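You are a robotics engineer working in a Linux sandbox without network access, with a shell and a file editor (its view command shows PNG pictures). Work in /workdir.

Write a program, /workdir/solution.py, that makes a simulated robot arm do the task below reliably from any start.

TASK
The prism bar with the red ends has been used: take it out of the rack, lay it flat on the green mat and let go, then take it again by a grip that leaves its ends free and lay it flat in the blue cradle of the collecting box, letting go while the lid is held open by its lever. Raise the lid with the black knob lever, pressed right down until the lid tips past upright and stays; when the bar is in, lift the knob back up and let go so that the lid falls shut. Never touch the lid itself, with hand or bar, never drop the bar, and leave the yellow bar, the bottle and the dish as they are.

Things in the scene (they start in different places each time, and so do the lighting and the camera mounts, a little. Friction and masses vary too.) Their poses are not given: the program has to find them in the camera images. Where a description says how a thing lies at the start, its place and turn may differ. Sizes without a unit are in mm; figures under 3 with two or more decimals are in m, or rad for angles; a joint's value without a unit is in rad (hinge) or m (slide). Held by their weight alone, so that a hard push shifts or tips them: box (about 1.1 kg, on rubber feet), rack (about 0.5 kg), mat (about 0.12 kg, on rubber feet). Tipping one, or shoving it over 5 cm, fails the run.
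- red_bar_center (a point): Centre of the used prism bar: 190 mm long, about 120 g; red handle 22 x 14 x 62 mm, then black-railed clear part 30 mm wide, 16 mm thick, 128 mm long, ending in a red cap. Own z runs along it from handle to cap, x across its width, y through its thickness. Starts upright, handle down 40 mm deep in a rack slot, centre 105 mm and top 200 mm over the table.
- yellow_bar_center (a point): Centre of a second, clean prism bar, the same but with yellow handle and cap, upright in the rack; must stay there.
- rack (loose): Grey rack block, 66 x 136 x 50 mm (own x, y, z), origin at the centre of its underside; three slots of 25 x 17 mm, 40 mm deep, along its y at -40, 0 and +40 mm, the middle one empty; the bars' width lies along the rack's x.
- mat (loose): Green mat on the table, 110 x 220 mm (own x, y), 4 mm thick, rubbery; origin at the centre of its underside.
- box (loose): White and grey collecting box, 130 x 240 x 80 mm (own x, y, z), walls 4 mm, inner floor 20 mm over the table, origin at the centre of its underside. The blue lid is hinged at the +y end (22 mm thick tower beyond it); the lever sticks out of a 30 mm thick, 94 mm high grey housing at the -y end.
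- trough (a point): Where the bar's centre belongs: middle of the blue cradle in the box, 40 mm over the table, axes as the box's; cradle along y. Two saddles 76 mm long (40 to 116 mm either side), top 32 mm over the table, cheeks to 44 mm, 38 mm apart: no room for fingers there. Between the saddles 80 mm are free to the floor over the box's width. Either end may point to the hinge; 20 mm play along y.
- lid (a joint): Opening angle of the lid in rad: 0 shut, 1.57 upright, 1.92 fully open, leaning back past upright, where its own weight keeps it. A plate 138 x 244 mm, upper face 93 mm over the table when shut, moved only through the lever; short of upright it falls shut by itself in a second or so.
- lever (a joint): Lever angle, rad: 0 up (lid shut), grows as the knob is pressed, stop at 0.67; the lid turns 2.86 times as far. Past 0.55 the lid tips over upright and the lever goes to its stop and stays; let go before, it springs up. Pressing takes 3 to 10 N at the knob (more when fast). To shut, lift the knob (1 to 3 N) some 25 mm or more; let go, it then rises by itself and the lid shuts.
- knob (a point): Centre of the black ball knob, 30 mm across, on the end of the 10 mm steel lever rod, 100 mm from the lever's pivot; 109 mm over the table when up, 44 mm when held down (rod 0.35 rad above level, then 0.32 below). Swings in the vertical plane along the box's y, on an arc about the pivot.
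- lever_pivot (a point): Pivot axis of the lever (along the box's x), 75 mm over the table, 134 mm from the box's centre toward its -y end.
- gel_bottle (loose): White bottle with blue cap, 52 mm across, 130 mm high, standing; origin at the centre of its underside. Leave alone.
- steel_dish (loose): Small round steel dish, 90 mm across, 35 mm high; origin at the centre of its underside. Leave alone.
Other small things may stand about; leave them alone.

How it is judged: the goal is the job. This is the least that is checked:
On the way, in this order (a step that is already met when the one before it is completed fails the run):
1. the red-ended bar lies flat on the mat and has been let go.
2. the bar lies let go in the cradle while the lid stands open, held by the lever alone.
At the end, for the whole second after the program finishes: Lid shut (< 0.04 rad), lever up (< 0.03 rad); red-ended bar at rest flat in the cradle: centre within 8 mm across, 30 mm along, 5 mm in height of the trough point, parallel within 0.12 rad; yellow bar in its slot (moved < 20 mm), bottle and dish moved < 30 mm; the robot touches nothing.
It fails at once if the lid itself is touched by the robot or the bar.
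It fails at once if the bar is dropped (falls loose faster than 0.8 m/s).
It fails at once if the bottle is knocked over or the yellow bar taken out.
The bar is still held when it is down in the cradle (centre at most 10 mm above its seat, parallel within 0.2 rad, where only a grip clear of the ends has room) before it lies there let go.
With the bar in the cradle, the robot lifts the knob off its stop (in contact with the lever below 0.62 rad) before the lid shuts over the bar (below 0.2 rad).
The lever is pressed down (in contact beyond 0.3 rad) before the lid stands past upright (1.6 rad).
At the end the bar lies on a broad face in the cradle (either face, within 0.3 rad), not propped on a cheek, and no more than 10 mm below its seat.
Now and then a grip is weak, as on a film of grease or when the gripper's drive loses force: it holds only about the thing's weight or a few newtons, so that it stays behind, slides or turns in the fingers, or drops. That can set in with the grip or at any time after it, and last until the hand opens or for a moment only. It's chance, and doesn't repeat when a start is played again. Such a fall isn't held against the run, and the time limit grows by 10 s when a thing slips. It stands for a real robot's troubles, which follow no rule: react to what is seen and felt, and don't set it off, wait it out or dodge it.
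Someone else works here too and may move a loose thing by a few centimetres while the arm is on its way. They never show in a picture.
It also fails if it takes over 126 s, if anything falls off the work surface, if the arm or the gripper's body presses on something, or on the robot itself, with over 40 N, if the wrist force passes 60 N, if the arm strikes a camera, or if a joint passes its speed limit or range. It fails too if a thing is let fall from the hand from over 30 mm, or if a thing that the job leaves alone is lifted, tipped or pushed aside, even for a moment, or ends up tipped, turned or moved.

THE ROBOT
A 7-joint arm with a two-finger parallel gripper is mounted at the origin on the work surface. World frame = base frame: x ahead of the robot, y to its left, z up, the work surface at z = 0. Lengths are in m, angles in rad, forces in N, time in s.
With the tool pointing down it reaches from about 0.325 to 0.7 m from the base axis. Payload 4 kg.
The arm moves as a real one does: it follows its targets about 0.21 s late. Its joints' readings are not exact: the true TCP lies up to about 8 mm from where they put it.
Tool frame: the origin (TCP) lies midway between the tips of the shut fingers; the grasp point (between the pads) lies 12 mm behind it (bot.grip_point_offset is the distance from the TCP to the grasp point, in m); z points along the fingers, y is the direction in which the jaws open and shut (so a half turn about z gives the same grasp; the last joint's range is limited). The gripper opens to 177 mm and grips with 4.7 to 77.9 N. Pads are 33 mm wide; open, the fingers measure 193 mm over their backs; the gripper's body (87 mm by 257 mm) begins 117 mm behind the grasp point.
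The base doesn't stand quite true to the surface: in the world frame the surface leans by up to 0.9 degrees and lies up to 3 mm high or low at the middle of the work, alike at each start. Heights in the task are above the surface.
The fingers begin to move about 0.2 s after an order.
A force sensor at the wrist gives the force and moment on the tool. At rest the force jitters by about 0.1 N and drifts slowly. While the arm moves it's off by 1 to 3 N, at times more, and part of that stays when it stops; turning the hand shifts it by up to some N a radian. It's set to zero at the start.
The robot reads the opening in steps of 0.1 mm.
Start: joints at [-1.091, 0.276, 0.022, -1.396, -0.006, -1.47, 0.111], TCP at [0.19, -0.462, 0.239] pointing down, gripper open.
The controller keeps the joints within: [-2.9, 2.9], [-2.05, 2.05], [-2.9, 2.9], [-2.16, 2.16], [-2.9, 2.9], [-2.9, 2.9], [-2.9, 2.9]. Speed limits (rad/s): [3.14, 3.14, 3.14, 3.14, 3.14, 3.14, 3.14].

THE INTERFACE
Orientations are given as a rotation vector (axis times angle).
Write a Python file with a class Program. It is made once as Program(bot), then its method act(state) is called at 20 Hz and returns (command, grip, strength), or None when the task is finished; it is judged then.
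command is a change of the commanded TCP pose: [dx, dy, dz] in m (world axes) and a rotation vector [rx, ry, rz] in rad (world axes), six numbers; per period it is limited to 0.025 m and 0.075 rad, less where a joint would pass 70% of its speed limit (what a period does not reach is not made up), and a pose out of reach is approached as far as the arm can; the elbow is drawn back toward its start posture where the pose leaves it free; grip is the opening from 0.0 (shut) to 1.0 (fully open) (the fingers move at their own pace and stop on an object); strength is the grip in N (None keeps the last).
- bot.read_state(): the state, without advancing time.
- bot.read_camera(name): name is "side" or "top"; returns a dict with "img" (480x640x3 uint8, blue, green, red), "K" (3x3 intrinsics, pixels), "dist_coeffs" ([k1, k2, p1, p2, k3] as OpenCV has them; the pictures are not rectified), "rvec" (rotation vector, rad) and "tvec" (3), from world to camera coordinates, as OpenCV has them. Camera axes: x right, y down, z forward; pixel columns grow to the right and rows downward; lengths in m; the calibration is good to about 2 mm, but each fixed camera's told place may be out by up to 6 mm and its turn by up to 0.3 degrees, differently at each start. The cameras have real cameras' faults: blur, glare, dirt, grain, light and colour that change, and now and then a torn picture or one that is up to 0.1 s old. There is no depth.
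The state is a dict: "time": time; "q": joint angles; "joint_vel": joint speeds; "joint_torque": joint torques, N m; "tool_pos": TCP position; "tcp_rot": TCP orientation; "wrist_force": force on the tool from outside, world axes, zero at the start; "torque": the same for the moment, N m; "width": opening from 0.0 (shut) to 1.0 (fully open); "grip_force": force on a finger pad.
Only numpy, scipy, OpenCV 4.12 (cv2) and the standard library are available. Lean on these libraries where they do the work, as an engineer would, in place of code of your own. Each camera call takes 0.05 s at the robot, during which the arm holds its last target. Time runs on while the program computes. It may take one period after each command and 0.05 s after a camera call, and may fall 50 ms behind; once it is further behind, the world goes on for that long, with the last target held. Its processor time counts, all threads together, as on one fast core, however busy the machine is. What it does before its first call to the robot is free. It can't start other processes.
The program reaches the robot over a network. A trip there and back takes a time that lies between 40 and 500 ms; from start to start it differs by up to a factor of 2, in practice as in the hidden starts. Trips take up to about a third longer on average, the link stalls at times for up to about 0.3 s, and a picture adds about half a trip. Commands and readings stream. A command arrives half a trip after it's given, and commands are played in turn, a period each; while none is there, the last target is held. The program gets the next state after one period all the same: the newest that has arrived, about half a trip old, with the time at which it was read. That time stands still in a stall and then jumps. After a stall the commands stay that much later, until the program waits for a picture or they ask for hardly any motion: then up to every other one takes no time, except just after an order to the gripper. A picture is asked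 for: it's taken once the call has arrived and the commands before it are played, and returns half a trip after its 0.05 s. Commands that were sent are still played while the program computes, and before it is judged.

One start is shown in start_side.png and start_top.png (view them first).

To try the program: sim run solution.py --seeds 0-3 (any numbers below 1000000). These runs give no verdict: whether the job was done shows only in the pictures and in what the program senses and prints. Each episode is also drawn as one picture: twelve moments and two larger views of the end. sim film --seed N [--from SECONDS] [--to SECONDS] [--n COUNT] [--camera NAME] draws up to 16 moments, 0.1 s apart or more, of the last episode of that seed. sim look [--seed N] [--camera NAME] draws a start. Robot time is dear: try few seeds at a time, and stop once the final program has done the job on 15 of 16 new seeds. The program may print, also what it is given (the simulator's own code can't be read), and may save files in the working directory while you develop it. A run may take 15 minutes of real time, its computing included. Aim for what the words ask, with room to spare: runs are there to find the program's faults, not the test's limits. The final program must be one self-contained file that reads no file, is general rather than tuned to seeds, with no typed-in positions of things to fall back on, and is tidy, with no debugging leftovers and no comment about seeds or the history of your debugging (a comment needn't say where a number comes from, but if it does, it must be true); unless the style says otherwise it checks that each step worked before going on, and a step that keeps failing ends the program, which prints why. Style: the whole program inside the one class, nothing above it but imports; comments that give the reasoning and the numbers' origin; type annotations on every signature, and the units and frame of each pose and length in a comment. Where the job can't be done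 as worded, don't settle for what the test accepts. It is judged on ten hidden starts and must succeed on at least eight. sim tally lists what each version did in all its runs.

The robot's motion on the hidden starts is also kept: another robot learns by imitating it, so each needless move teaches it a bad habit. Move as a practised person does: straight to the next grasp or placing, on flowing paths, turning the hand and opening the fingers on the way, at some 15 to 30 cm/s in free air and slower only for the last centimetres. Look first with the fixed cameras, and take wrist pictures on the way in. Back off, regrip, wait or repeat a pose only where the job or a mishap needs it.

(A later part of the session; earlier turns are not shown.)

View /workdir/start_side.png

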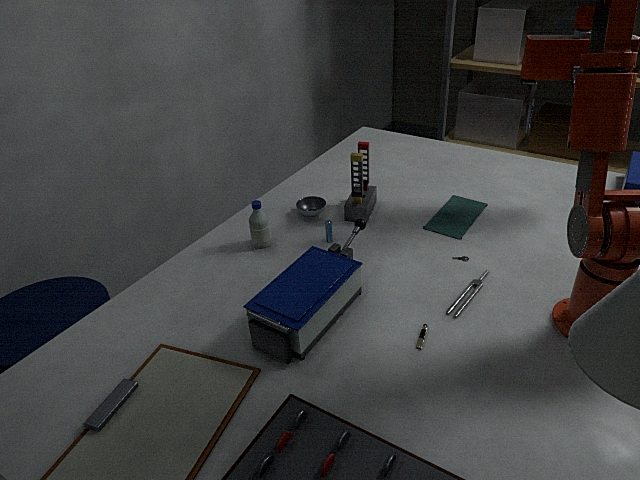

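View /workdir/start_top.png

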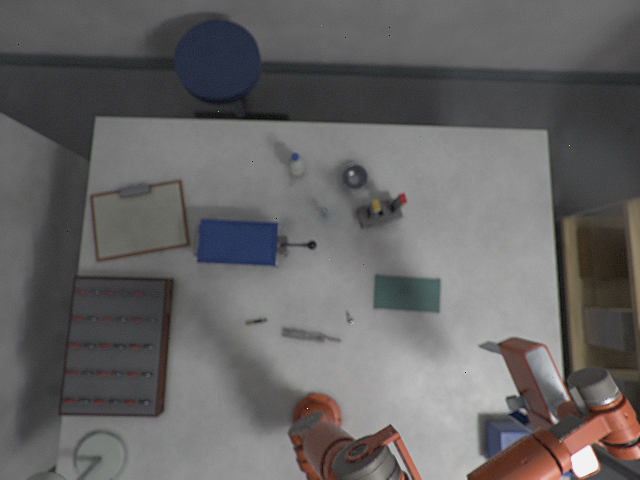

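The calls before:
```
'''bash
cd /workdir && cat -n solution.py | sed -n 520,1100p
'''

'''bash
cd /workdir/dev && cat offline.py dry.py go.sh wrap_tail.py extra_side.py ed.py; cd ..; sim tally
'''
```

```text
   520	    def _at_height(poses: np.ndarray, height: float) -> np.ndarray:
   521	        return np.where(np.arange(6) == 2, height, poses)
   522	
   523	    @staticmethod
   524	    def _opened(poses: np.ndarray, opening: float) -> np.ndarray:
   525	        return np.where(np.arange(6) == 5, opening, poses)
   526	
   527	    def _pinch(self, lean: np.ndarray | float) -> np.ndarray:
   528	        """Where the pads pinch a flat bar's centre line: m from the TCP, hand at lean, level axes."""
   529	        # A leaning pad dips one corner into the bar, as far as TIP_GAP from its underside.
   530	        sin = np.sin(lean)
   531	        height = self.BAR_HALF[2] - self.TIP_GAP - self.PAD_HALF * np.abs(sin)
   532	        return np.stack([0 * sin, 0.8 * self.PAD_HALF * sin, height], axis=-1)
   533	
   534	    def _pose_for(self, holds: np.ndarray, centres: np.ndarray, yaws: np.ndarray | float,
   535	                  pitches: np.ndarray | float = 0.0) -> np.ndarray:
   536	        """Poses (jaws open) with the bar's centre at centres (m), at yaws and pitches from flat (rad)."""
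   537	        yaws = yaws - holds[..., 4]
   538	        offsets = self._pinch(holds[..., 0]) + holds[..., 2:3] * [0, 1, 0]
   539	        tcp = centres - np.einsum("...ij,...j->...i", self._turned(yaws, pitches), offsets)
   540	        rest = np.broadcast_arrays(tcp[..., 0], yaws, holds[..., 0] + pitches, self.GRIP_OPENING)[1:]
   541	        return np.concatenate([tcp, np.stack(rest, axis=-1)], axis=-1)
   542	
   543	    def _held(self, points: np.ndarray, hold: np.ndarray, pose: np.ndarray) -> np.ndarray:
   544	        """Points (m) of the bar frame in the table frame, for a bar held by a hand at pose."""
   545	        lean, cap, along, droop, skew = hold
   546	        level = self._pinch(lean) + (points * [1, cap, 1] + [0, along, 0]) @ self._turned(skew, -droop).T
   547	        return pose[:3] + level @ self._turned(pose[3], pose[4] - lean).T
   548	
   549	    def _knob(self, angles: np.ndarray) -> np.ndarray:
   550	        """The knob's centre (m, box frame) at lever angles (rad)."""
   551	        rise = self.LEVER_RISE - angles
   552	        return self.PIVOT + self.LEVER_LENGTH * np.stack([0 * rise, -np.cos(rise), np.sin(rise)], axis=-1)
   553	
   554	    def _swing(self, points: np.ndarray, angle: float) -> np.ndarray:
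   555	        """Points (m, box frame) of the shut lid, with the lid opened by angle (rad)."""
   556	        return self.HINGE + (points - self.HINGE) @ self._turned(0, angle).T
   557	
   558	    def _obstacles(self, without: str | None = None) -> np.ndarray:
   559	        """What stands on the table, as balls: rows of x, y, z and radius (m)."""
   560	        span = np.linspace
   561	        plate = self._grid(span(-0.065, 0.065, 7), span(-0.118, 0.118, 11), [0.089]).T
   562	        walls = np.hstack([self._grid([-0.063, 0.063], span(-0.118, 0.118, 15), [0.076]),
   563	                           self._grid(span(-0.045, 0.045, 6), [-0.118, 0.118], [0.076])]).T
   564	        knob = self._knob(np.array(self.LEVER_STOP if self.lid_open else 0.0))
   565	        upright = self._grid([-0.007, 0.007], [self.SLOT_SPACING], span(0.06, 0.192, 9)).T
   566	        groups = [("box", self._swing(plate, self.LID_OPEN * self.lid_open), 0.006),
   567	                  ("box", walls, 0.004),
   568	                  ("box", self._grid([-0.02, 0, 0.02], [-0.135], [0.079]).T, 0.018),  # lever housing
   569	                  ("rack", self._grid([-0.023, 0, 0.023], span(-0.058, 0.058, 7), [0.04]).T, 0.012),
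   570	                  ("rack", upright * [1, -1, 1], 0.010),  # the yellow bar
   571	                  ("bottle", self._grid([0], [0], [0.03, 0.06, 0.085, 0.105]).T, 0.027)]
   572	        if without != "lever":
   573	            groups.append(("box", span(self.PIVOT, knob, 5), self.KNOB_RADIUS))
   574	        if without != "bar" and self.in_rack:
   575	            groups.append(("rack", upright, 0.010))
   576	        return np.vstack([np.c_[self._put(points, self.places[name]), np.full(len(points), radius)]
   577	                          for name, points, radius in groups if name in self.places])
   578	
   579	    @staticmethod
   580	    def _hand_boxes(opening: np.ndarray | float) -> tuple[np.ndarray, np.ndarray]:
   581	        """Centres and half sizes (m, hand frame) of the hand's parts, as measured in pictures."""
   582	        centres = np.array([[0, 0, 0.065], [0, 0, 0.065],  # fingers
   583	                            [0, 0, 0.187], [0, 0.044, 0.155], [0, 0, 0.3]])  # housing, bracket, neck
   584	        halves = np.array([[0.005, 0.0165, 0.065], [0.005, 0.0165, 0.065],
   585	                           [0.1285, 0.028, 0.058], [0.018, 0.018, 0.026], [0.032, 0.032, 0.06]])
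   586	        spread = np.outer([1, -1, 0, 0, 0], [1, 0, 0])
   587	        return centres + np.multiply.outer(np.asarray(opening) / 2 + 0.005, spread), halves
   588	
   589	    def _clearance(self, poses: np.ndarray, obstacles: np.ndarray, floor: float = 0.0,
   590	                   hold: np.ndarray | None = None) -> np.ndarray:
   591	        """For each pose, the room (m) to obstacles and to the limits of the arm's reach.
   592	
   593	        The housing also keeps above floor (m), for the sake of small things standing about.
   594	        """
   595	        frames = self._frames(poses)
   596	        local = (obstacles[:, :3] - poses[:, None, :3]) @ frames
   597	        centres, halves = self._hand_boxes(poses[:, 5] if hold is None else 0 * poses[:, 5] + self.held_width)
   598	        outside = [np.abs(local - centres[:, None, i]) - halves[i] for i in range(len(halves))]
   599	        if hold is not None:
   600	            middle, end = self._held(np.array([[0, 0, 0], [0, 1, 0]]), hold, np.zeros(6))
   601	            axes = np.c_[[1, 0, 0], end - middle, np.cross([1, 0, 0], end - middle)]
   602	            outside.append(np.abs((local - middle) @ axes) - self.BAR_HALF)
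   603	        room = (np.linalg.norm(np.maximum(outside, 0), axis=-1) - obstacles[:, 3]).min(axis=(0, 2))
   604	        lowest = np.einsum("nj,nkj->nk", frames[:, 2], centres[:, 2:]) - np.abs(frames[:, 2]) @ halves[2:].T
   605	        return np.min([room, poses[:, 2] + lowest.min(axis=1) - floor, self._reach_margin(poses)], axis=0)
   606	
   607	    def _reach_margin(self, poses: np.ndarray) -> np.ndarray:
   608	        """How far (m) each pose is inside what the arm can do."""
   609	        upper, fore = self.LINKS[1, 2], self.LINKS[3, 2]
   610	        back = self._frames(poses)[..., 2]
   611	        wrist = poses[:, :3] + self.LINKS[5, 2] * back - [0, 0, self.LINKS[0, 2]]  # from the shoulder
   612	        distance = np.linalg.norm(wrist, axis=1)
   613	        # With the elbow up, the forearm dips below the line from shoulder to wrist. Bent
   614	        # against it by much more than 2.3 rad, the housing would meet the forearm.
   615	        dip = np.arccos(np.clip((distance ** 2 + fore ** 2 - upper ** 2) / (2 * distance * fore), -1, 1))
   616	        slope = np.arcsin(wrist[:, 2] / distance) - dip
   617	        bearing = np.arctan2(wrist[:, 1], wrist[:, 0])
   618	        forearm = np.c_[np.cos(slope) * np.cos(bearing), np.cos(slope) * np.sin(bearing), np.sin(slope)]
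   619	        bend = np.arccos(-np.sum(forearm * back, axis=1))
   620	        # The wrist is 0.39 m from the shoulder at the elbow's limit, 0.825 m with it straight.
   621	        return np.min([distance - 0.38, 0.83 - distance, 0.2 * (2.35 - bend)], axis=0)
   622	
   623	    # ------------------------------------------------------------------ moving
   624	
   625	    def _arm(self, joints: np.ndarray) -> tuple[np.ndarray, np.ndarray]:
   626	        """The links' ends (m) and the tool's rotation matrix in the world frame."""
   627	        turn, ends = np.eye(3), [np.zeros(3)]
   628	        for step, link in zip(Rotation.from_rotvec(self.AXES * joints[:, None]).as_matrix(), self.LINKS):
   629	            turn = turn @ step
   630	            ends.append(ends[-1] + turn @ link)
   631	        return np.array(ends), turn * [-1, -1, 1]
   632	
   633	    def _true_arm(self) -> tuple[np.ndarray, np.ndarray]:
   634	        """The links' true ends (m) and the hand's rotation matrix in the table frame."""
   635	        ends, tool = self._arm(np.asarray(self.state["q"]) + self.JOINT_OFFSETS)
   636	        return (ends - self.TABLE_ORIGIN) @ self.TABLE_TURN, self.TABLE_TURN.T @ tool @ self.TOOL_IN_HAND.T
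   637	
   638	    def _measured_pose(self) -> np.ndarray:
   639	        ends, hand = self._true_arm()
   640	        yaw, pitch, _ = Rotation.from_matrix(hand).as_euler("ZXY")
   641	        return np.r_[ends[-1], yaw, -pitch, self.state["width"] * self.STROKE]
   642	
   643	    def _misreading(self) -> np.ndarray:
   644	        joints = np.asarray(self.state["q"])
   645	        (read_ends, read), (true_ends, true) = self._arm(joints), self._arm(joints + self.JOINT_OFFSETS)
   646	        return np.r_[read_ends[-1] - true_ends[-1], Rotation.from_matrix(read @ true.T).as_rotvec()]
   647	
   648	    def _load(self) -> np.ndarray:
   649	        """The force on the hand (N, world axes) beyond what it read at the last picture."""
   650	        return self.state["wrist_force"] - self.unloaded
   651	
   652	    def _command(self) -> Command:
   653	        """The command that takes the controller's target to self.pose."""
   654	        self.misreading += 0.3 * (self._misreading() - self.misreading)
   655	        position = self.TABLE_ORIGIN + self.TABLE_TURN @ self.pose[:3] + self.misreading[:3]
   656	        tool = Rotation.from_matrix(self.TABLE_TURN @ self._frames(self.pose) @ self.TOOL_IN_HAND)
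   657	        shift = position - self.target_pos
   658	        turn = (Rotation.from_rotvec(self.misreading[3:]) * tool * self.target_rot.inv()).as_rotvec()
   659	        # Stay inside the limits of one period, so that the target is known exactly.
   660	        shift *= 0.024 / max(np.linalg.norm(shift), 0.024)
   661	        turn *= 0.07 / max(np.linalg.norm(turn), 0.07)
   662	        self.target_pos = self.target_pos + shift
   663	        self.target_rot = Rotation.from_rotvec(turn) * self.target_rot
   664	        return np.r_[shift, turn], float(np.clip(self.pose[5] / self.STROKE, 0, 1)), self.strength
   665	
   666	    def _progress(self, duration: float, ramp: float) -> np.ndarray:
   667	        """Share of a move done after each period: duration (s) at full speed, eased over ramp (s)."""
   668	        speed = np.convolve(np.ones(max(1, round(duration / self.PERIOD))),
   669	                            np.hanning(round(ramp / self.PERIOD) + 2)[1:-1])
   670	        return np.cumsum(speed) / speed.sum()
   671	
   672	    def _path(self, stations: list[np.ndarray], speeds: list[float], blends: Sequence[float]) -> np.ndarray:
   673	        """One pose a period through the stations, with a speed (m/s) for each leg.
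   674	
   675	        The legs are added up, and each begins when the one before has its blend (m) left to
   676	        go, which rounds the corners.
   677	        """
   678	        legs, start, before = [], 0, self.pose
   679	        for station, speed, blend in zip(stations, speeds, [*blends, 0.0]):
   680	            change, before = station - before, station
   681	            length = np.linalg.norm(change[:3])
   682	            duration = max(length / speed, np.linalg.norm(change[3:5]) / self.TURN_RATE)
   683	            progress = self._progress(duration, 0.3 + speed)  # faster legs ease longer
   684	            legs.append((start, progress, change))
   685	            start += int(np.sum((1 - progress) * length > blend))
   686	        ticks = np.arange(max(start + len(progress) for start, progress, _ in legs))
   687	        return self.pose + sum(np.outer(np.interp(ticks - start, np.arange(len(progress)), progress, left=0), change)
   688	                               for start, progress, change in legs)
   689	
   690	    def _play(self, path: np.ndarray, guard: float) -> Steps:
   691	        """Run through poses, watching the grip and any load above guard (N)."""
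   692	        guard = max(guard, np.linalg.norm(self._load()) + 10)  # a move may begin under load
   693	        for tick, pose in enumerate(path):
   694	            self.pose = pose
   695	            yield self._command()
   696	            if self.hold is not None and self.state["width"] * self.STROKE < self.held_width - 0.012:
   697	                self.hold = None
   698	                yield from self._brake(path[tick:])
   699	                raise self.Mishap("the bar slipped out of the fingers")
   700	            if np.linalg.norm(self._load()) > guard:
   701	                # The commands have run ahead of the hand: go back to just before the touch.
   702	                touch = np.linalg.norm(path[:tick + 1, :3] - self._measured_pose()[:3], axis=1).argmin()
   703	                for self.pose in self._path([path[max(touch - 5, 0)]], [self.NEAR], []):
   704	                    yield self._command()
   705	                raise self.Mishap("the hand met something in its way")
   706	
   707	    def _brake(self, path: np.ndarray) -> Steps:
   708	        """Come to rest smoothly along the next few poses."""
   709	        for self.pose in self._resampled(path, np.arange(len(path)), np.cumsum(np.linspace(0.9, 0.1, 6))):
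   710	            yield self._command()
   711	
   712	    @staticmethod
   713	    def _resampled(poses: np.ndarray, marks: np.ndarray, wanted: np.ndarray) -> np.ndarray:
   714	        """The poses, which stand at marks along their curve, interpolated at the wanted marks."""
   715	        return np.array([np.interp(wanted, marks, values) for values in poses.T]).T
   716	
   717	    def _move(self, stations: list[np.ndarray], speeds: list[float], blends: Sequence[float] = (),
   718	              guard: float = 15.0) -> Steps:
   719	        yield from self._play(self._path(stations, speeds, blends), guard)
   720	
   721	    def _follow(self, poses: np.ndarray, speed: float, guard: float) -> Steps:
   722	        """Run along a curve of poses that starts at the present one, at speed (m/s)."""
   723	        lengths = np.r_[0, np.cumsum(np.linalg.norm(np.diff(poses[:, :3], axis=0), axis=1))]
   724	        along = lengths[-1] * self._progress(lengths[-1] / speed, 0.35)
   725	        yield from self._play(self._resampled(poses, lengths, along), guard)
   726	
   727	    def _approach(self, goal: np.ndarray, guard: float = 15.0) -> Steps:
   728	        """Go in from where the picture was taken: lining up first, slowly for the last 12 mm."""
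   729	        axis = self._frames(goal)[:, 2] if self.hold is None else np.array([0, 0, 1.0])
   730	        back = np.r_[axis, 0, 0, 0]
   731	        distance = (self.pose - goal) @ back
   732	        stations = [goal + 0.012 * back, goal]
   733	        speeds, blends = [self.NEAR if distance < 0.1 else self.FAST, self.SLOW], [0.006]
< truncated lines 215-369 >
... _project(self, view: View, points: np.ndarray, correction: np.ndarray | None = None) -> np.ndarray:
   889	        """Pixels of points (m), through the camera as corrected so far or by correction."""
   890	        if correction is None:
   891	            correction = self.corrections[view.name]
   892	        turn = view.turn @ cv2.Rodrigues(correction[3:])[0]
   893	        local = (np.reshape(points, (-1, 3)) - view.centre - correction[:3]) @ turn.T
   894	        rays = np.clip(local / np.maximum(local[:, 2:], 0.05), -1.1, 1.1)  # the lens model ends there
   895	        return cv2.projectPoints(rays, np.zeros(3), np.zeros(3), view.intrinsics, view.distortion)[0][:, 0]
   896	
   897	    def _on_plane(self, view: View, pixel: np.ndarray, height: float) -> np.ndarray:
   898	        """The point (m) at height (m) that a pixel shows."""
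   899	        correction = self.corrections[view.name]
   900	        ray = cv2.undistortPoints(pixel.reshape(1, 1, 2), view.intrinsics, view.distortion).ravel()
   901	        ray = np.r_[ray, 1] @ view.turn @ cv2.Rodrigues(correction[3:])[0]
   902	        centre = view.centre + correction[:3]
   903	        return centre + ray * (height - centre[2]) / ray[2]
   904	
   905	    def _polygon(self, view: View, corners: np.ndarray) -> np.ndarray:
   906	        """Outline (whole px) of the convex solid with these corners (m)."""
   907	        return cv2.convexHull(np.round(self._project(view, corners)).astype(np.int32))[:, 0]
   908	
   909	    @staticmethod
   910	    def _sample(image: np.ndarray, pixels: np.ndarray) -> np.ndarray:
   911	        """The image's values at pixels (n x 2 or n x m x 2); 0 outside it."""
   912	        grid = pixels.astype(np.float32).reshape(len(pixels), -1, 2)
   913	        values = cv2.remap(image, grid, None, cv2.INTER_LINEAR)
   914	        return values.reshape(pixels.shape[:-1] + image.shape[2:])
   915	
   916	    def _parts(self, name: str) -> Parts:
   917	        """The coloured parts that a thing shows at present (m, its own frame)."""
   918	        lid = self._cuboid(*self.LID)
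   919	        if name == "box" and self.lid_open:
   920	            saddle = self._cuboid([-0.028, 0.04, 0.02], [0.028, 0.116, self.CHEEK_TOP])
   921	            return [("blue", self._swing(lid, self.LID_OPEN)), ("blue", saddle), ("blue", saddle * [1, -1, 1])]
   922	        if name == "box":
   923	            return [("blue", lid)]
   924	        if name == "mat":
   925	            return [("green", self._cuboid([*-self.MAT_HALF, 0.002], [*self.MAT_HALF, self.MAT_TOP]))]
   926	        if name == "bottle":
   927	            return [("blue", self._cuboid([-0.007, -0.007, 0.12], [0.007, 0.007, 0.13]))]
   928	        if name == "rack":  # its frame is taken with the red bar on the +y side
   929	            cap = self._cuboid([-0.015, self.SLOT_SPACING - 0.008, 0.181], [0.015, self.SLOT_SPACING + 0.008, 0.2])
   930	            return [("yellow", cap * [1, -1, 1])] + [("red", cap)] * self.in_rack
   931	        return [("red", end + [0, 0, self.bar_rest + self.BAR_HALF[2]]) for end in self._bar_ends()]
   932	
   933	    def _bar_ends(self) -> list[np.ndarray]:
   934	        """Corners of the red handle and cap (m, bar frame)."""
   935	        return [self._cuboid([-0.011, -0.095, -0.007], [0.011, -0.033, 0.007]),
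   936	                self._cuboid([-0.015, 0.076, -0.008], [0.015, 0.095, 0.008])]
   937	
   938	    def _evidence(self, view: View, colour: str) -> np.ndarray:
   939	        """For each pixel: 1 if it has the colour, -1 if not, 0 behind the robot."""
   940	        return np.clip(view.colours[colour] / self.COLOUR_FLOOR[colour] - 1, -1, 1) * view.free
   941	
   942	    def _match(self, view: View, parts: Parts, guess: np.ndarray, turns: np.ndarray,
   943	               reach: tuple[int, int]) -> np.ndarray:
   944	        """The place at which the parts best cover their colours.
   945	
   946	        Tried are the turns (rad) from guess and all shifts within reach (px, x and y).
   947	        """
   948	        margin = 400  # px of padding, so that no window leaves the picture
   949	        evidence = {colour: np.pad(self._evidence(view, colour), margin) for colour in dict(parts)}
   950	        # Where the robot hides the difference, the place nearest the guess wins.
   951	        shifts = np.mgrid[-reach[1]:reach[1] + 1, -reach[0]:reach[0] + 1][::-1]
   952	        penalty = 0.02 * np.hypot(*shifts) / max(reach)
   953	        best = (-np.inf, 0.0, np.zeros(2))
   954	        for turn in turns:
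   955	            outlines = [self._polygon(view, self._put(corners, guess + [0, 0, turn])) for _, corners in parts]
   956	            left, top, width, height = cv2.boundingRect(np.vstack(outlines))
   957	            window = np.s_[margin + top - reach[1]:margin + top + height + reach[1],
   958	                           margin + left - reach[0]:margin + left + width + reach[0]]
   959	            stencils = {colour: np.zeros((height, width), np.float32) for colour in evidence}
   960	            for (colour, _), outline in zip(parts, outlines):
   961	                cv2.fillConvexPoly(stencils[colour], outline - [left, top], 1)
   962	            score = np.mean([cv2.matchTemplate(evidence[colour][window], stencil / stencil.sum(), cv2.TM_CCORR)
   963	                             for colour, stencil in stencils.items()], axis=0)
   964	            score -= penalty + 0.03 * abs(turn) / max(np.abs(turns).max(), 1e-3)
   965	            row, column = np.unravel_index(score.argmax(), score.shape)
   966	            if score[row, column] > best[0]:
   967	                best = (score[row, column], turn, shifts[:, row, column])
   968	        level = np.vstack([corners for _, corners in parts])[:, 2].mean()
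   969	        pixel = self._project(view, np.r_[guess[:2], level])[0] + best[2]
   970	        return np.r_[self._on_plane(view, pixel, level)[:2], guess[2] + best[1]]
   971	
   972	    def _find(self, view: View, parts: Parts, turns: float) -> np.ndarray | None:
   973	        """Search all the table in the arm's reach, over a range of turns (rad), for a thing."""
   974	        middle = np.array([0.52, -0.04, 0.0])  # of the searched area: about 0.3 m by 0.45 m each way
   975	        guess = self._match(view, parts, middle, np.arange(-turns / 2, turns / 2 + 0.01, 0.16), (140, 100))
   976	        return self._locate([view], parts, guess, known=False)
   977	
   978	    def _track(self, views: list[View], name: str, complaint: str | None) -> bool:
   979	        """Find a thing again near where it was. If it is not there: complain, or return False."""
   980	        place = self._locate(views, self._parts(name), self.places[name], known=True)
   981	        if place is None and complaint and self._add_side_view(views):
   982	            place = self._locate(views, self._parts(name), self.places[name], known=True)
   983	        if place is not None:
   984	            self.places[name] = place
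   985	        elif complaint:
   986	            raise self.Mishap(complaint)
   987	        return place is not None
   988	
   989	    def _add_side_view(self, views: list[View]) -> bool:
   990	        """Add a side picture to the views, for when the top one is not enough; False if they have it."""
   991	        if any(view.name == "side" for view in views):
   992	            return False
   993	        views.insert(0, self._picture("side"))
   994	        self._correct_camera(views[0])
   995	        return True
   996	
   997	    def _locate(self, views: list[View], parts: Parts, guess: np.ndarray, known: bool) -> np.ndarray | None:
   998	        """A thing's place within some 6 cm and 0.3 rad of guess, which is known if measured before."""
   999	        def model(place: np.ndarray) -> Program.Parts:
  1000	            return [(colour, self._put(corners, place)) for colour, corners in parts]
  1001	
  1002	        # The least change that explains the picture is believed, so that the earlier measurement
  1003	        # supplies what the robot now hides: none, else a shift, else a shift and a turn.
  1004	        changes = [(np.zeros(0), 0.006), (np.zeros(1), 0.006), (np.linspace(-0.3, 0.3, 13), 0.05)]
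  1005	        for view in views[::-1]:
  1006	            best, most = None, 0.0
  1007	            for turns, doubt in changes if known else changes[2:]:
  1008	                start = self._match(view, parts, guess, turns, (20, 20)) if len(turns) else guess
  1009	                place = self._fit([view], model, start, np.array([0.004, 0.004, doubt]))
  1010	                seen, coloured = self._support(view, model(place))
  1011	                fitting = self._fitting(view, model(place))
  1012	                if seen > (0.15 if known else 0.7) and coloured > 0.6 and fitting > max(0.35, most + 0.12):
  1013	                    best, most = place, fitting
  1014	                if most > 0.75:
  1015	                    break
  1016	            if best is not None:
  1017	                return best
  1018	        return None
  1019	
  1020	    def _support(self, view: View, parts: Parts) -> tuple[float, float]:
  1021	        """The share of the parts that the robot does not hide, and of that, with their colour."""
  1022	        total = seen = agreeing = 0
  1023	        for colour, corners in parts:
  1024	            inside = cv2.fillConvexPoly(np.zeros_like(view.free), self._polygon(view, corners), 1) > 0
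  1025	            total += inside.sum()
  1026	            inside &= view.free > 0
  1027	            seen += inside.sum()
  1028	            agreeing += np.sum(view.colours[colour][inside] > self.COLOUR_FLOOR[colour])
  1029	        return seen / max(total, 1), agreeing / max(seen, 1)
  1030	
  1031	    def _fitting(self, view: View, parts: Parts) -> float:
  1032	        """The share of the parts' visible outline that has an edge within a pixel of it."""
  1033	        visible = fitting = 0
  1034	        for colour, corners in parts:
  1035	            pixels = self._project(view, corners)
  1036	            visible += len(self._outline(view, colour, pixels)[0])
  1037	            mix, found, _ = self._edges(view, colour, corners, 2.0)
  1038	            fitting += np.sum(np.linalg.norm(mix @ pixels - found, axis=1) < 1.1)
  1039	        return fitting / max(visible, 1)
  1040	
  1041	    def _outline(self, view: View, colour: str, pixels: np.ndarray) -> tuple[np.ndarray, np.ndarray]:
  1042	        """Visible points 1.5 px apart around corners (px): each one's mix of them and outward normal."""
  1043	        first = cv2.convexHull(pixels.astype(np.float32), returnPoints=False).ravel()
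  1044	        second = np.roll(first, -1)
  1045	        sides = pixels[second] - pixels[first]
  1046	        lengths = np.linalg.norm(sides, axis=1) + 1e-9
  1047	        along = np.arange(0, lengths.sum(), 1.5)
  1048	        side = np.searchsorted(np.cumsum(lengths), along)
  1049	        left = ((np.cumsum(lengths)[side] - along) / lengths[side])[:, None]
  1050	        mix = left * np.eye(len(pixels))[first[side]] + (1 - left) * np.eye(len(pixels))[second[side]]
  1051	        normals = sides[side, ::-1] * [1, -1] / lengths[side, None]
  1052	        # Orange is the robot itself, which is blanked out for all else.
  1053	        visible = (self._sample(view.free, mix @ pixels + 2 * normals) > 0) | (colour == "orange")
  1054	        return mix[visible], normals[visible]
  1055	
  1056	    def _edges(self, view: View, colour: str, corners: np.ndarray, reach: float) -> tuple[np.ndarray, ...]:
  1057	        """Measure where a solid's colour ends, within reach (px) of its expected outline.
  1058	
  1059	        Returns, for each point found: its mix of the corners, its pixel and the outward normal.
  1060	        """
  1061	        pixels = self._project(view, corners)
  1062	        mix, normals = self._outline(view, colour, pixels)
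  1063	        if len(mix) == 0:
  1064	            return mix, normals, normals
  1065	        offsets = np.arange(-reach - 2.5, reach + 2.6, 0.5)
  1066	        lines = (mix @ pixels)[:, None] + offsets[:, None] * normals[:, None]
  1067	        profiles = self._sample(view.colours[colour], lines)
  1068	        falls = profiles[:, 3:-7] - profiles[:, 7:-3]  # over 2 px, centred on offsets[5:-5]
  1069	        rows, peak = np.arange(len(mix)), falls[:, 1:-1].argmax(axis=1) + 1
  1070	        before, fall, after = (falls[rows, peak + step] for step in (-1, 0, 1))
  1071	        good = (fall > 0.8 * self.COLOUR_FLOOR[colour]) & (fall >= np.maximum(before, after))
  1072	        good &= profiles[rows, peak + 10] < 0.4 * profiles[rows, peak + 2]
  1073	        offset = offsets[peak + 5] + 0.25 * (before - after) / np.minimum(before - 2 * fall + after, -1e-6)
  1074	        offset += self.EDGE_LOSS.get(colour, 0.0)
  1075	        found = mix @ pixels + offset[:, None] * normals
  1076	        return mix[good], found[good], normals[good]
  1077	
  1078	    def _fit(self, views: list[View], model: Callable[[np.ndarray], Parts], start: np.ndarray,
  1079	             doubt: np.ndarray) -> np.ndarray:
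  1080	        """Parameters of model that lay its outlines on the pictures'; doubt is start's error."""
  1081	        def errors(unknowns: np.ndarray) -> np.ndarray:
  1082	            parts = model(start + unknowns[:len(start)] * doubt)
  1083	            # Blur makes each part look a little larger or smaller, as its background has it.
  1084	            misses = [np.sum((mix @ self._project(view, parts[index][1]) - found) * normals, axis=1) + 0.3 * swell
  1085	                      for (view, index, (mix, found, normals)), swell in zip(measured, unknowns[len(start):])]
  1086	            return np.r_[np.arctan(2 * np.concatenate(misses) / reach), unknowns]  # stray edges saturate
  1087	
  1088	        unknowns = np.zeros(len(start) + len(views) * len(model(start)))
  1089	        for reach in (3.0, 2.0):
  1090	            measured = [(view, index, self._edges(view, colour, corners, reach)) for view in views
  1091	                        for index, (colour, corners) in enumerate(model(start + unknowns[:len(start)] * doubt))]
  1092	            unknowns = least_squares(errors, unknowns, xtol=1e-2, ftol=1e-3, max_nfev=12).x
  1093	        return start + unknowns[:len(start)] * doubt
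  1094	
  1095	    def _correct_camera(self, view: View) -> None:
  1096	        """Shift and turn the camera until the hand's orange housing appears where it truly is."""
  1097	        def errors(unknowns: np.ndarray) -> np.ndarray:
  1098	            # As with any part, blur makes the housing look a little larger or smaller each time.
  1099	            misses = [np.sum((self._project(view, points, unknowns[:6] * doubt) - found) * normals, axis=1) + 0.4 * swell
  1100	                      for (points, found, normals), swell in zip(sightings, unknowns[6:])]
```

```text
import sys,time; sys.path.insert(0,'/workdir')
from common import *
from solution import Program
class Bot:
    def __init__(s,d): s.d=d
    def read_state(s): return s.d['state']
    def read_camera(s,n): return s.d[n][0]
g,Y=pickle.load(open('../data/calib.pkl','rb'))
for k in range(24):
    d=pickle.load(open(f'../data/s{k}.pkl','rb'));p=Program(Bot(d));t=time.process_time()
    try: list(p._survey())
    except p.Mishap as e: print(k,e);continue
    t1=time.process_time();gr,h=p._plan_rack_grasp();t2=time.process_time();l,c=p._plan_laying(h)
    ob=p._obstacles(without='bar');cl=lambda q:round(p._clearance(q[None],ob)[0]*1000)
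    print(k,'dbox',((p.places['box']-Y[k,12:15])*1000).round(),'dmat',((p.places['mat']-Y[k,15:18])*1000).round(),'bot',p.places.get('bottle',np.zeros(2))[:2].round(2),'grasp',gr[:5].round(2),'hold',h[:3].round(2),'lay',p._seen_from('mat',l[[0,1,3]]).round(2),round(c,1),'room',cl(p._opened(gr,.03)),cl(p._at_height(gr,.26)),cl(p._opened(l,.06)),cl(p._at_height(l,.205)),'t %.2f %.2f'%(t1-t,t2-t1))
import sys,time; sys.path.insert(0,'/workdir')
from common import *
from solution import Program
class Bot:
    def __init__(s,d): s.d=d
    def read_state(s): return s.d['state']
    def read_camera(s,n): return s.d[n][0]
lay=[]
for k in range(24):
    d=pickle.load(open(f'../data/s{k}.pkl','rb'));d={'state':d['state'],'top':d['top'][:1]};p=Program(Bot(d));list(p._survey());lay.append(p.places)
class D(Program):
    def _look(s,*n): yield from (); return [None]
    def _track(s,*a): return True
    def _check_hold(s,v): return False
    def _grip(s,f): s.held_width=.03;s.pose=s._opened(s.pose,0);yield from ()
    def _release(s,o): s.pose=s._opened(s.pose,o);yield from ()
    def _settle(s): yield from ()
    def _lid_is_shut(s,v): return True
    def _play(s,path,g):
        ob=s._obstacles(without='lever' if path[:,5].max()<.05 and s.hold is None or s.stowed else 'bar')
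        if s.in_rack: ob=s._obstacles(without='bar')
        ok=path[:,2]>.25 if s.hold is not None and not s.laid and not s.rec[2:] else path[:,2]>-1
        r=s._clearance(path,ob,hold=None)[::1].min()
        s.rec.append((round(r*1000),len(path)*.05,path[:,2].max(),np.linalg.norm(np.diff(path[:,:3],axis=0),axis=1).sum(),path[-1]));s.pose=path[-1];yield from ()
rng=np.random.default_rng(int(sys.argv[1]))
def rect(pl,c,h): return ((*(Program._put(np.array([0,c,0]),pl)[:2]*1000),),(h[0]*2000+20,h[1]*2000+20),np.degrees(pl[2]))
n=0;A=[];bad=0
while n<int(sys.argv[2]):
    P={k:lay[rng.integers(24)][k]+rng.uniform(-1,1,3)*[.015,.015,.08] for k in('box','mat','rack','bottle')};P['rack'][2]+=np.pi*rng.integers(2)
    Rr=[rect(P['box'],-.05,(.07,.195)),rect(P['mat'],0,(.055,.11)),rect(P['rack'],0,(.033,.068)),rect(P['bottle'],0,(.026,.026))]
    if any(cv2.rotatedRectangleIntersection(a,b)[0] for i,a in enumerate(Rr) for b in Rr[:i]): continue
    n+=1;p=D(Bot(d));p.places=dict(P);p.rec=[]
    try:
        for f in(p._lay_on_mat,p._open_lid,p._lay_in_cradle,p._shut_lid): list(f())
    except p.Mishap as e: print('FAIL',e,len(p.rec),{k:v.round(2) for k,v in P.items()},p.pose);continue
    r=[x[0] for x in p.rec];A.append((min(r),sum(x[1] for x in p.rec),sum(x[3] for x in p.rec),abs(p.rec[3][4][3])>2,abs(p.rec[1][4][2])>.14))
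    if min(r)<12: print(r,{k:v.round(2) for k,v in P.items()},p.rec[1][4].round(2),p.rec[3][4].round(2))
A=np.array(A);print('room pct',np.percentile(A[:,0],[0,2,10,50]),'time',np.percentile(A[:,1],[0,50,100]),'len',np.percentile(A[:,2],[0,50,100]),'flips',A[:,3].mean(),'high',A[:,4].mean())
cd /workdir; cat solution.py dev/wrap_tail.py ${2:-/dev/null} > dev/wrapped.py; sim run dev/wrapped.py --seeds $1

import pickle, time as _time
Base = Program
class Program(Base):
    def __init__(s, bot):
        s.L={'pics':[],'log':[],'over':[]}
        class B:
            def read_state(_): return bot.read_state()
            def read_camera(_,n):
                c=bot.read_camera(n); s.L['pics'].append((n,c,bot.read_state())); return c
        super().__init__(B())
    def act(s, st):
        t=_time.process_time()
        try: r=super().act(st)
        except Exception:
            s.save(); raise
        s.L['log'].append((st,s.pose.copy(),_time.process_time()-t))
        if r is None: s.save()
        return r
    def save(s,pr=True):
        fn='/workdir/logs/%d.pkl'%int(abs(s.L['pics'][0][1]['tvec'][0])*1e6); pickle.dump(s.L,open(fn,'wb'))
        if pr: print(fn)
    def T(s): return '%5.1f'%s.state['time']
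    def _support(s,v,parts):
        r=super()._support(v,parts); s.last=r
        s.L['over'].append((len(s.L['pics'])-1,v.name,[s._project(v,c) for _,c in parts],v.free.copy())); return r
    def _track(s,views,name,complaint):
        old=s.places[name].copy()
        try: return super()._track(views,name,complaint)
        finally: s.line.append('%s %s s%.2f a%.2f'%(name,((s.places[name]-old)*1000).round().astype(int),*s.last))
    line=[]
    def _look(s,*n):
        if s.line: print('      ',' | '.join(s.line)); s.line=[]
        r=yield from super()._look(*n)
        s.line.insert(0,s.T()+' '+s._due_step().__name__+' n=%s'%[len(s.sightings[v.name][0][0]) if s.sightings[v.name] else 0 for v in r]+' err%s'%((s._measured_pose()-s.pose)[:3]*1000).round(1))
        return r
    def _check_hold(s,v):
        r=super()._check_hold(v); s.line.append('hold %s s%.2f a%.2f'%(s.hold.round(3),*s.last)); return r
    def _put_down(s,rest,o):
        f=s._load(); r=yield from super()._put_down(rest,o)
        s.line.append('put F%s->%s'%(f.round(1),s._load().round(1)))
        if rest>.02: s.cr=1
    def _travel(s,g):
        t=_time.process_time();gen=super()._travel(g);c=next(gen);s.line.append('plan %.2f'%(_time.process_time()-t));yield c;yield from gen
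    def _bar_in_cradle(s):
        s.line.append('INCRADLE %s'%((s._seen_from('box',s.places['bar'])+[0,0,1.5708])%[1e9,1e9,np.pi]*[0,0,1e3]-[0,0,1571]+s._seen_from('box',s.places['bar'])*[1e3,1e3,0]).round(1)); return super()._bar_in_cradle()
    def _lid_is_shut(s,v):
        r=super()._lid_is_shut(v); print('      ',' | '.join(s.line),'shut',r); s.line=[]; return r
np.set_printoptions(suppress=True)
class Program(Program):
    def _look(s,*n):
        if s.lid_open and n==('top',): s._extra=True
        r=yield from super()._look(*n)
        if s.lid_open and n==('top',): s.bot.read_camera('side')
        return r
class Ed:
    def __init__(s): s.s=open('/workdir/solution.py').read()
    def r(s,a,b):
        assert s.s.count(a)==1,(s.s.count(a),a); s.s=s.s.replace(a,b)
    def f(s,name,new):
        i=s.s.index('    def %s('%name); c=[s.s.find(k,i+10) for k in ('\n    def ','\n    @','\n    # ----')]
        j=min([k for k in c if k>0] or [len(s.s)]); s.s=s.s[:i]+new.strip('\n')+'\n'+s.s[j:]
    def w(s): open('/workdir/solution.py','w').write(s.s)
version 1, dev/cap.py: 24 runs, on seeds 0-23; peak wrist force 0 N, highest fall 0 mm, largest shift of a thing to be left alone 0 mm
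version 2, dev/explore.py: 1 runs, on seeds 0; peak wrist force 1 N, highest fall 0 mm, largest shift of a thing to be left alone 0 mm
version 3, dev/touch.py: 4 runs, on seeds 1-4; peak wrist force 55 N, highest fall 0 mm, largest shift of a thing to be left alone 0 mm
version 4, dev/exp2.py: 1 runs, on seeds 1; peak wrist force 17 N, highest fall 2 mm, largest shift of a thing to be left alone 0 mm
version 5, dev/wrapped.py: 2 runs, on seeds 2-3; peak wrist force 9 N, highest fall 2 mm, largest shift of a thing to be left alone 2 mm
version 6, dev/wrapped.py: 4 runs, on seeds 3-4,10-11; peak wrist force 27 N, highest fall 0 mm, largest shift of a thing to be left alone 0 mm
version 7, dev/wrapped.py: 8 runs, on seeds 12-19; peak wrist force 61 N, highest fall 1 mm, largest shift of a thing to be left alone 481 mm
version 8, dev/wrapped.py: 4 runs, on seeds 12-14,16; peak wrist force 16 N, highest fall 1 mm, largest shift of a thing to be left alone 1 mm
The program as it stands hasn't run.
```

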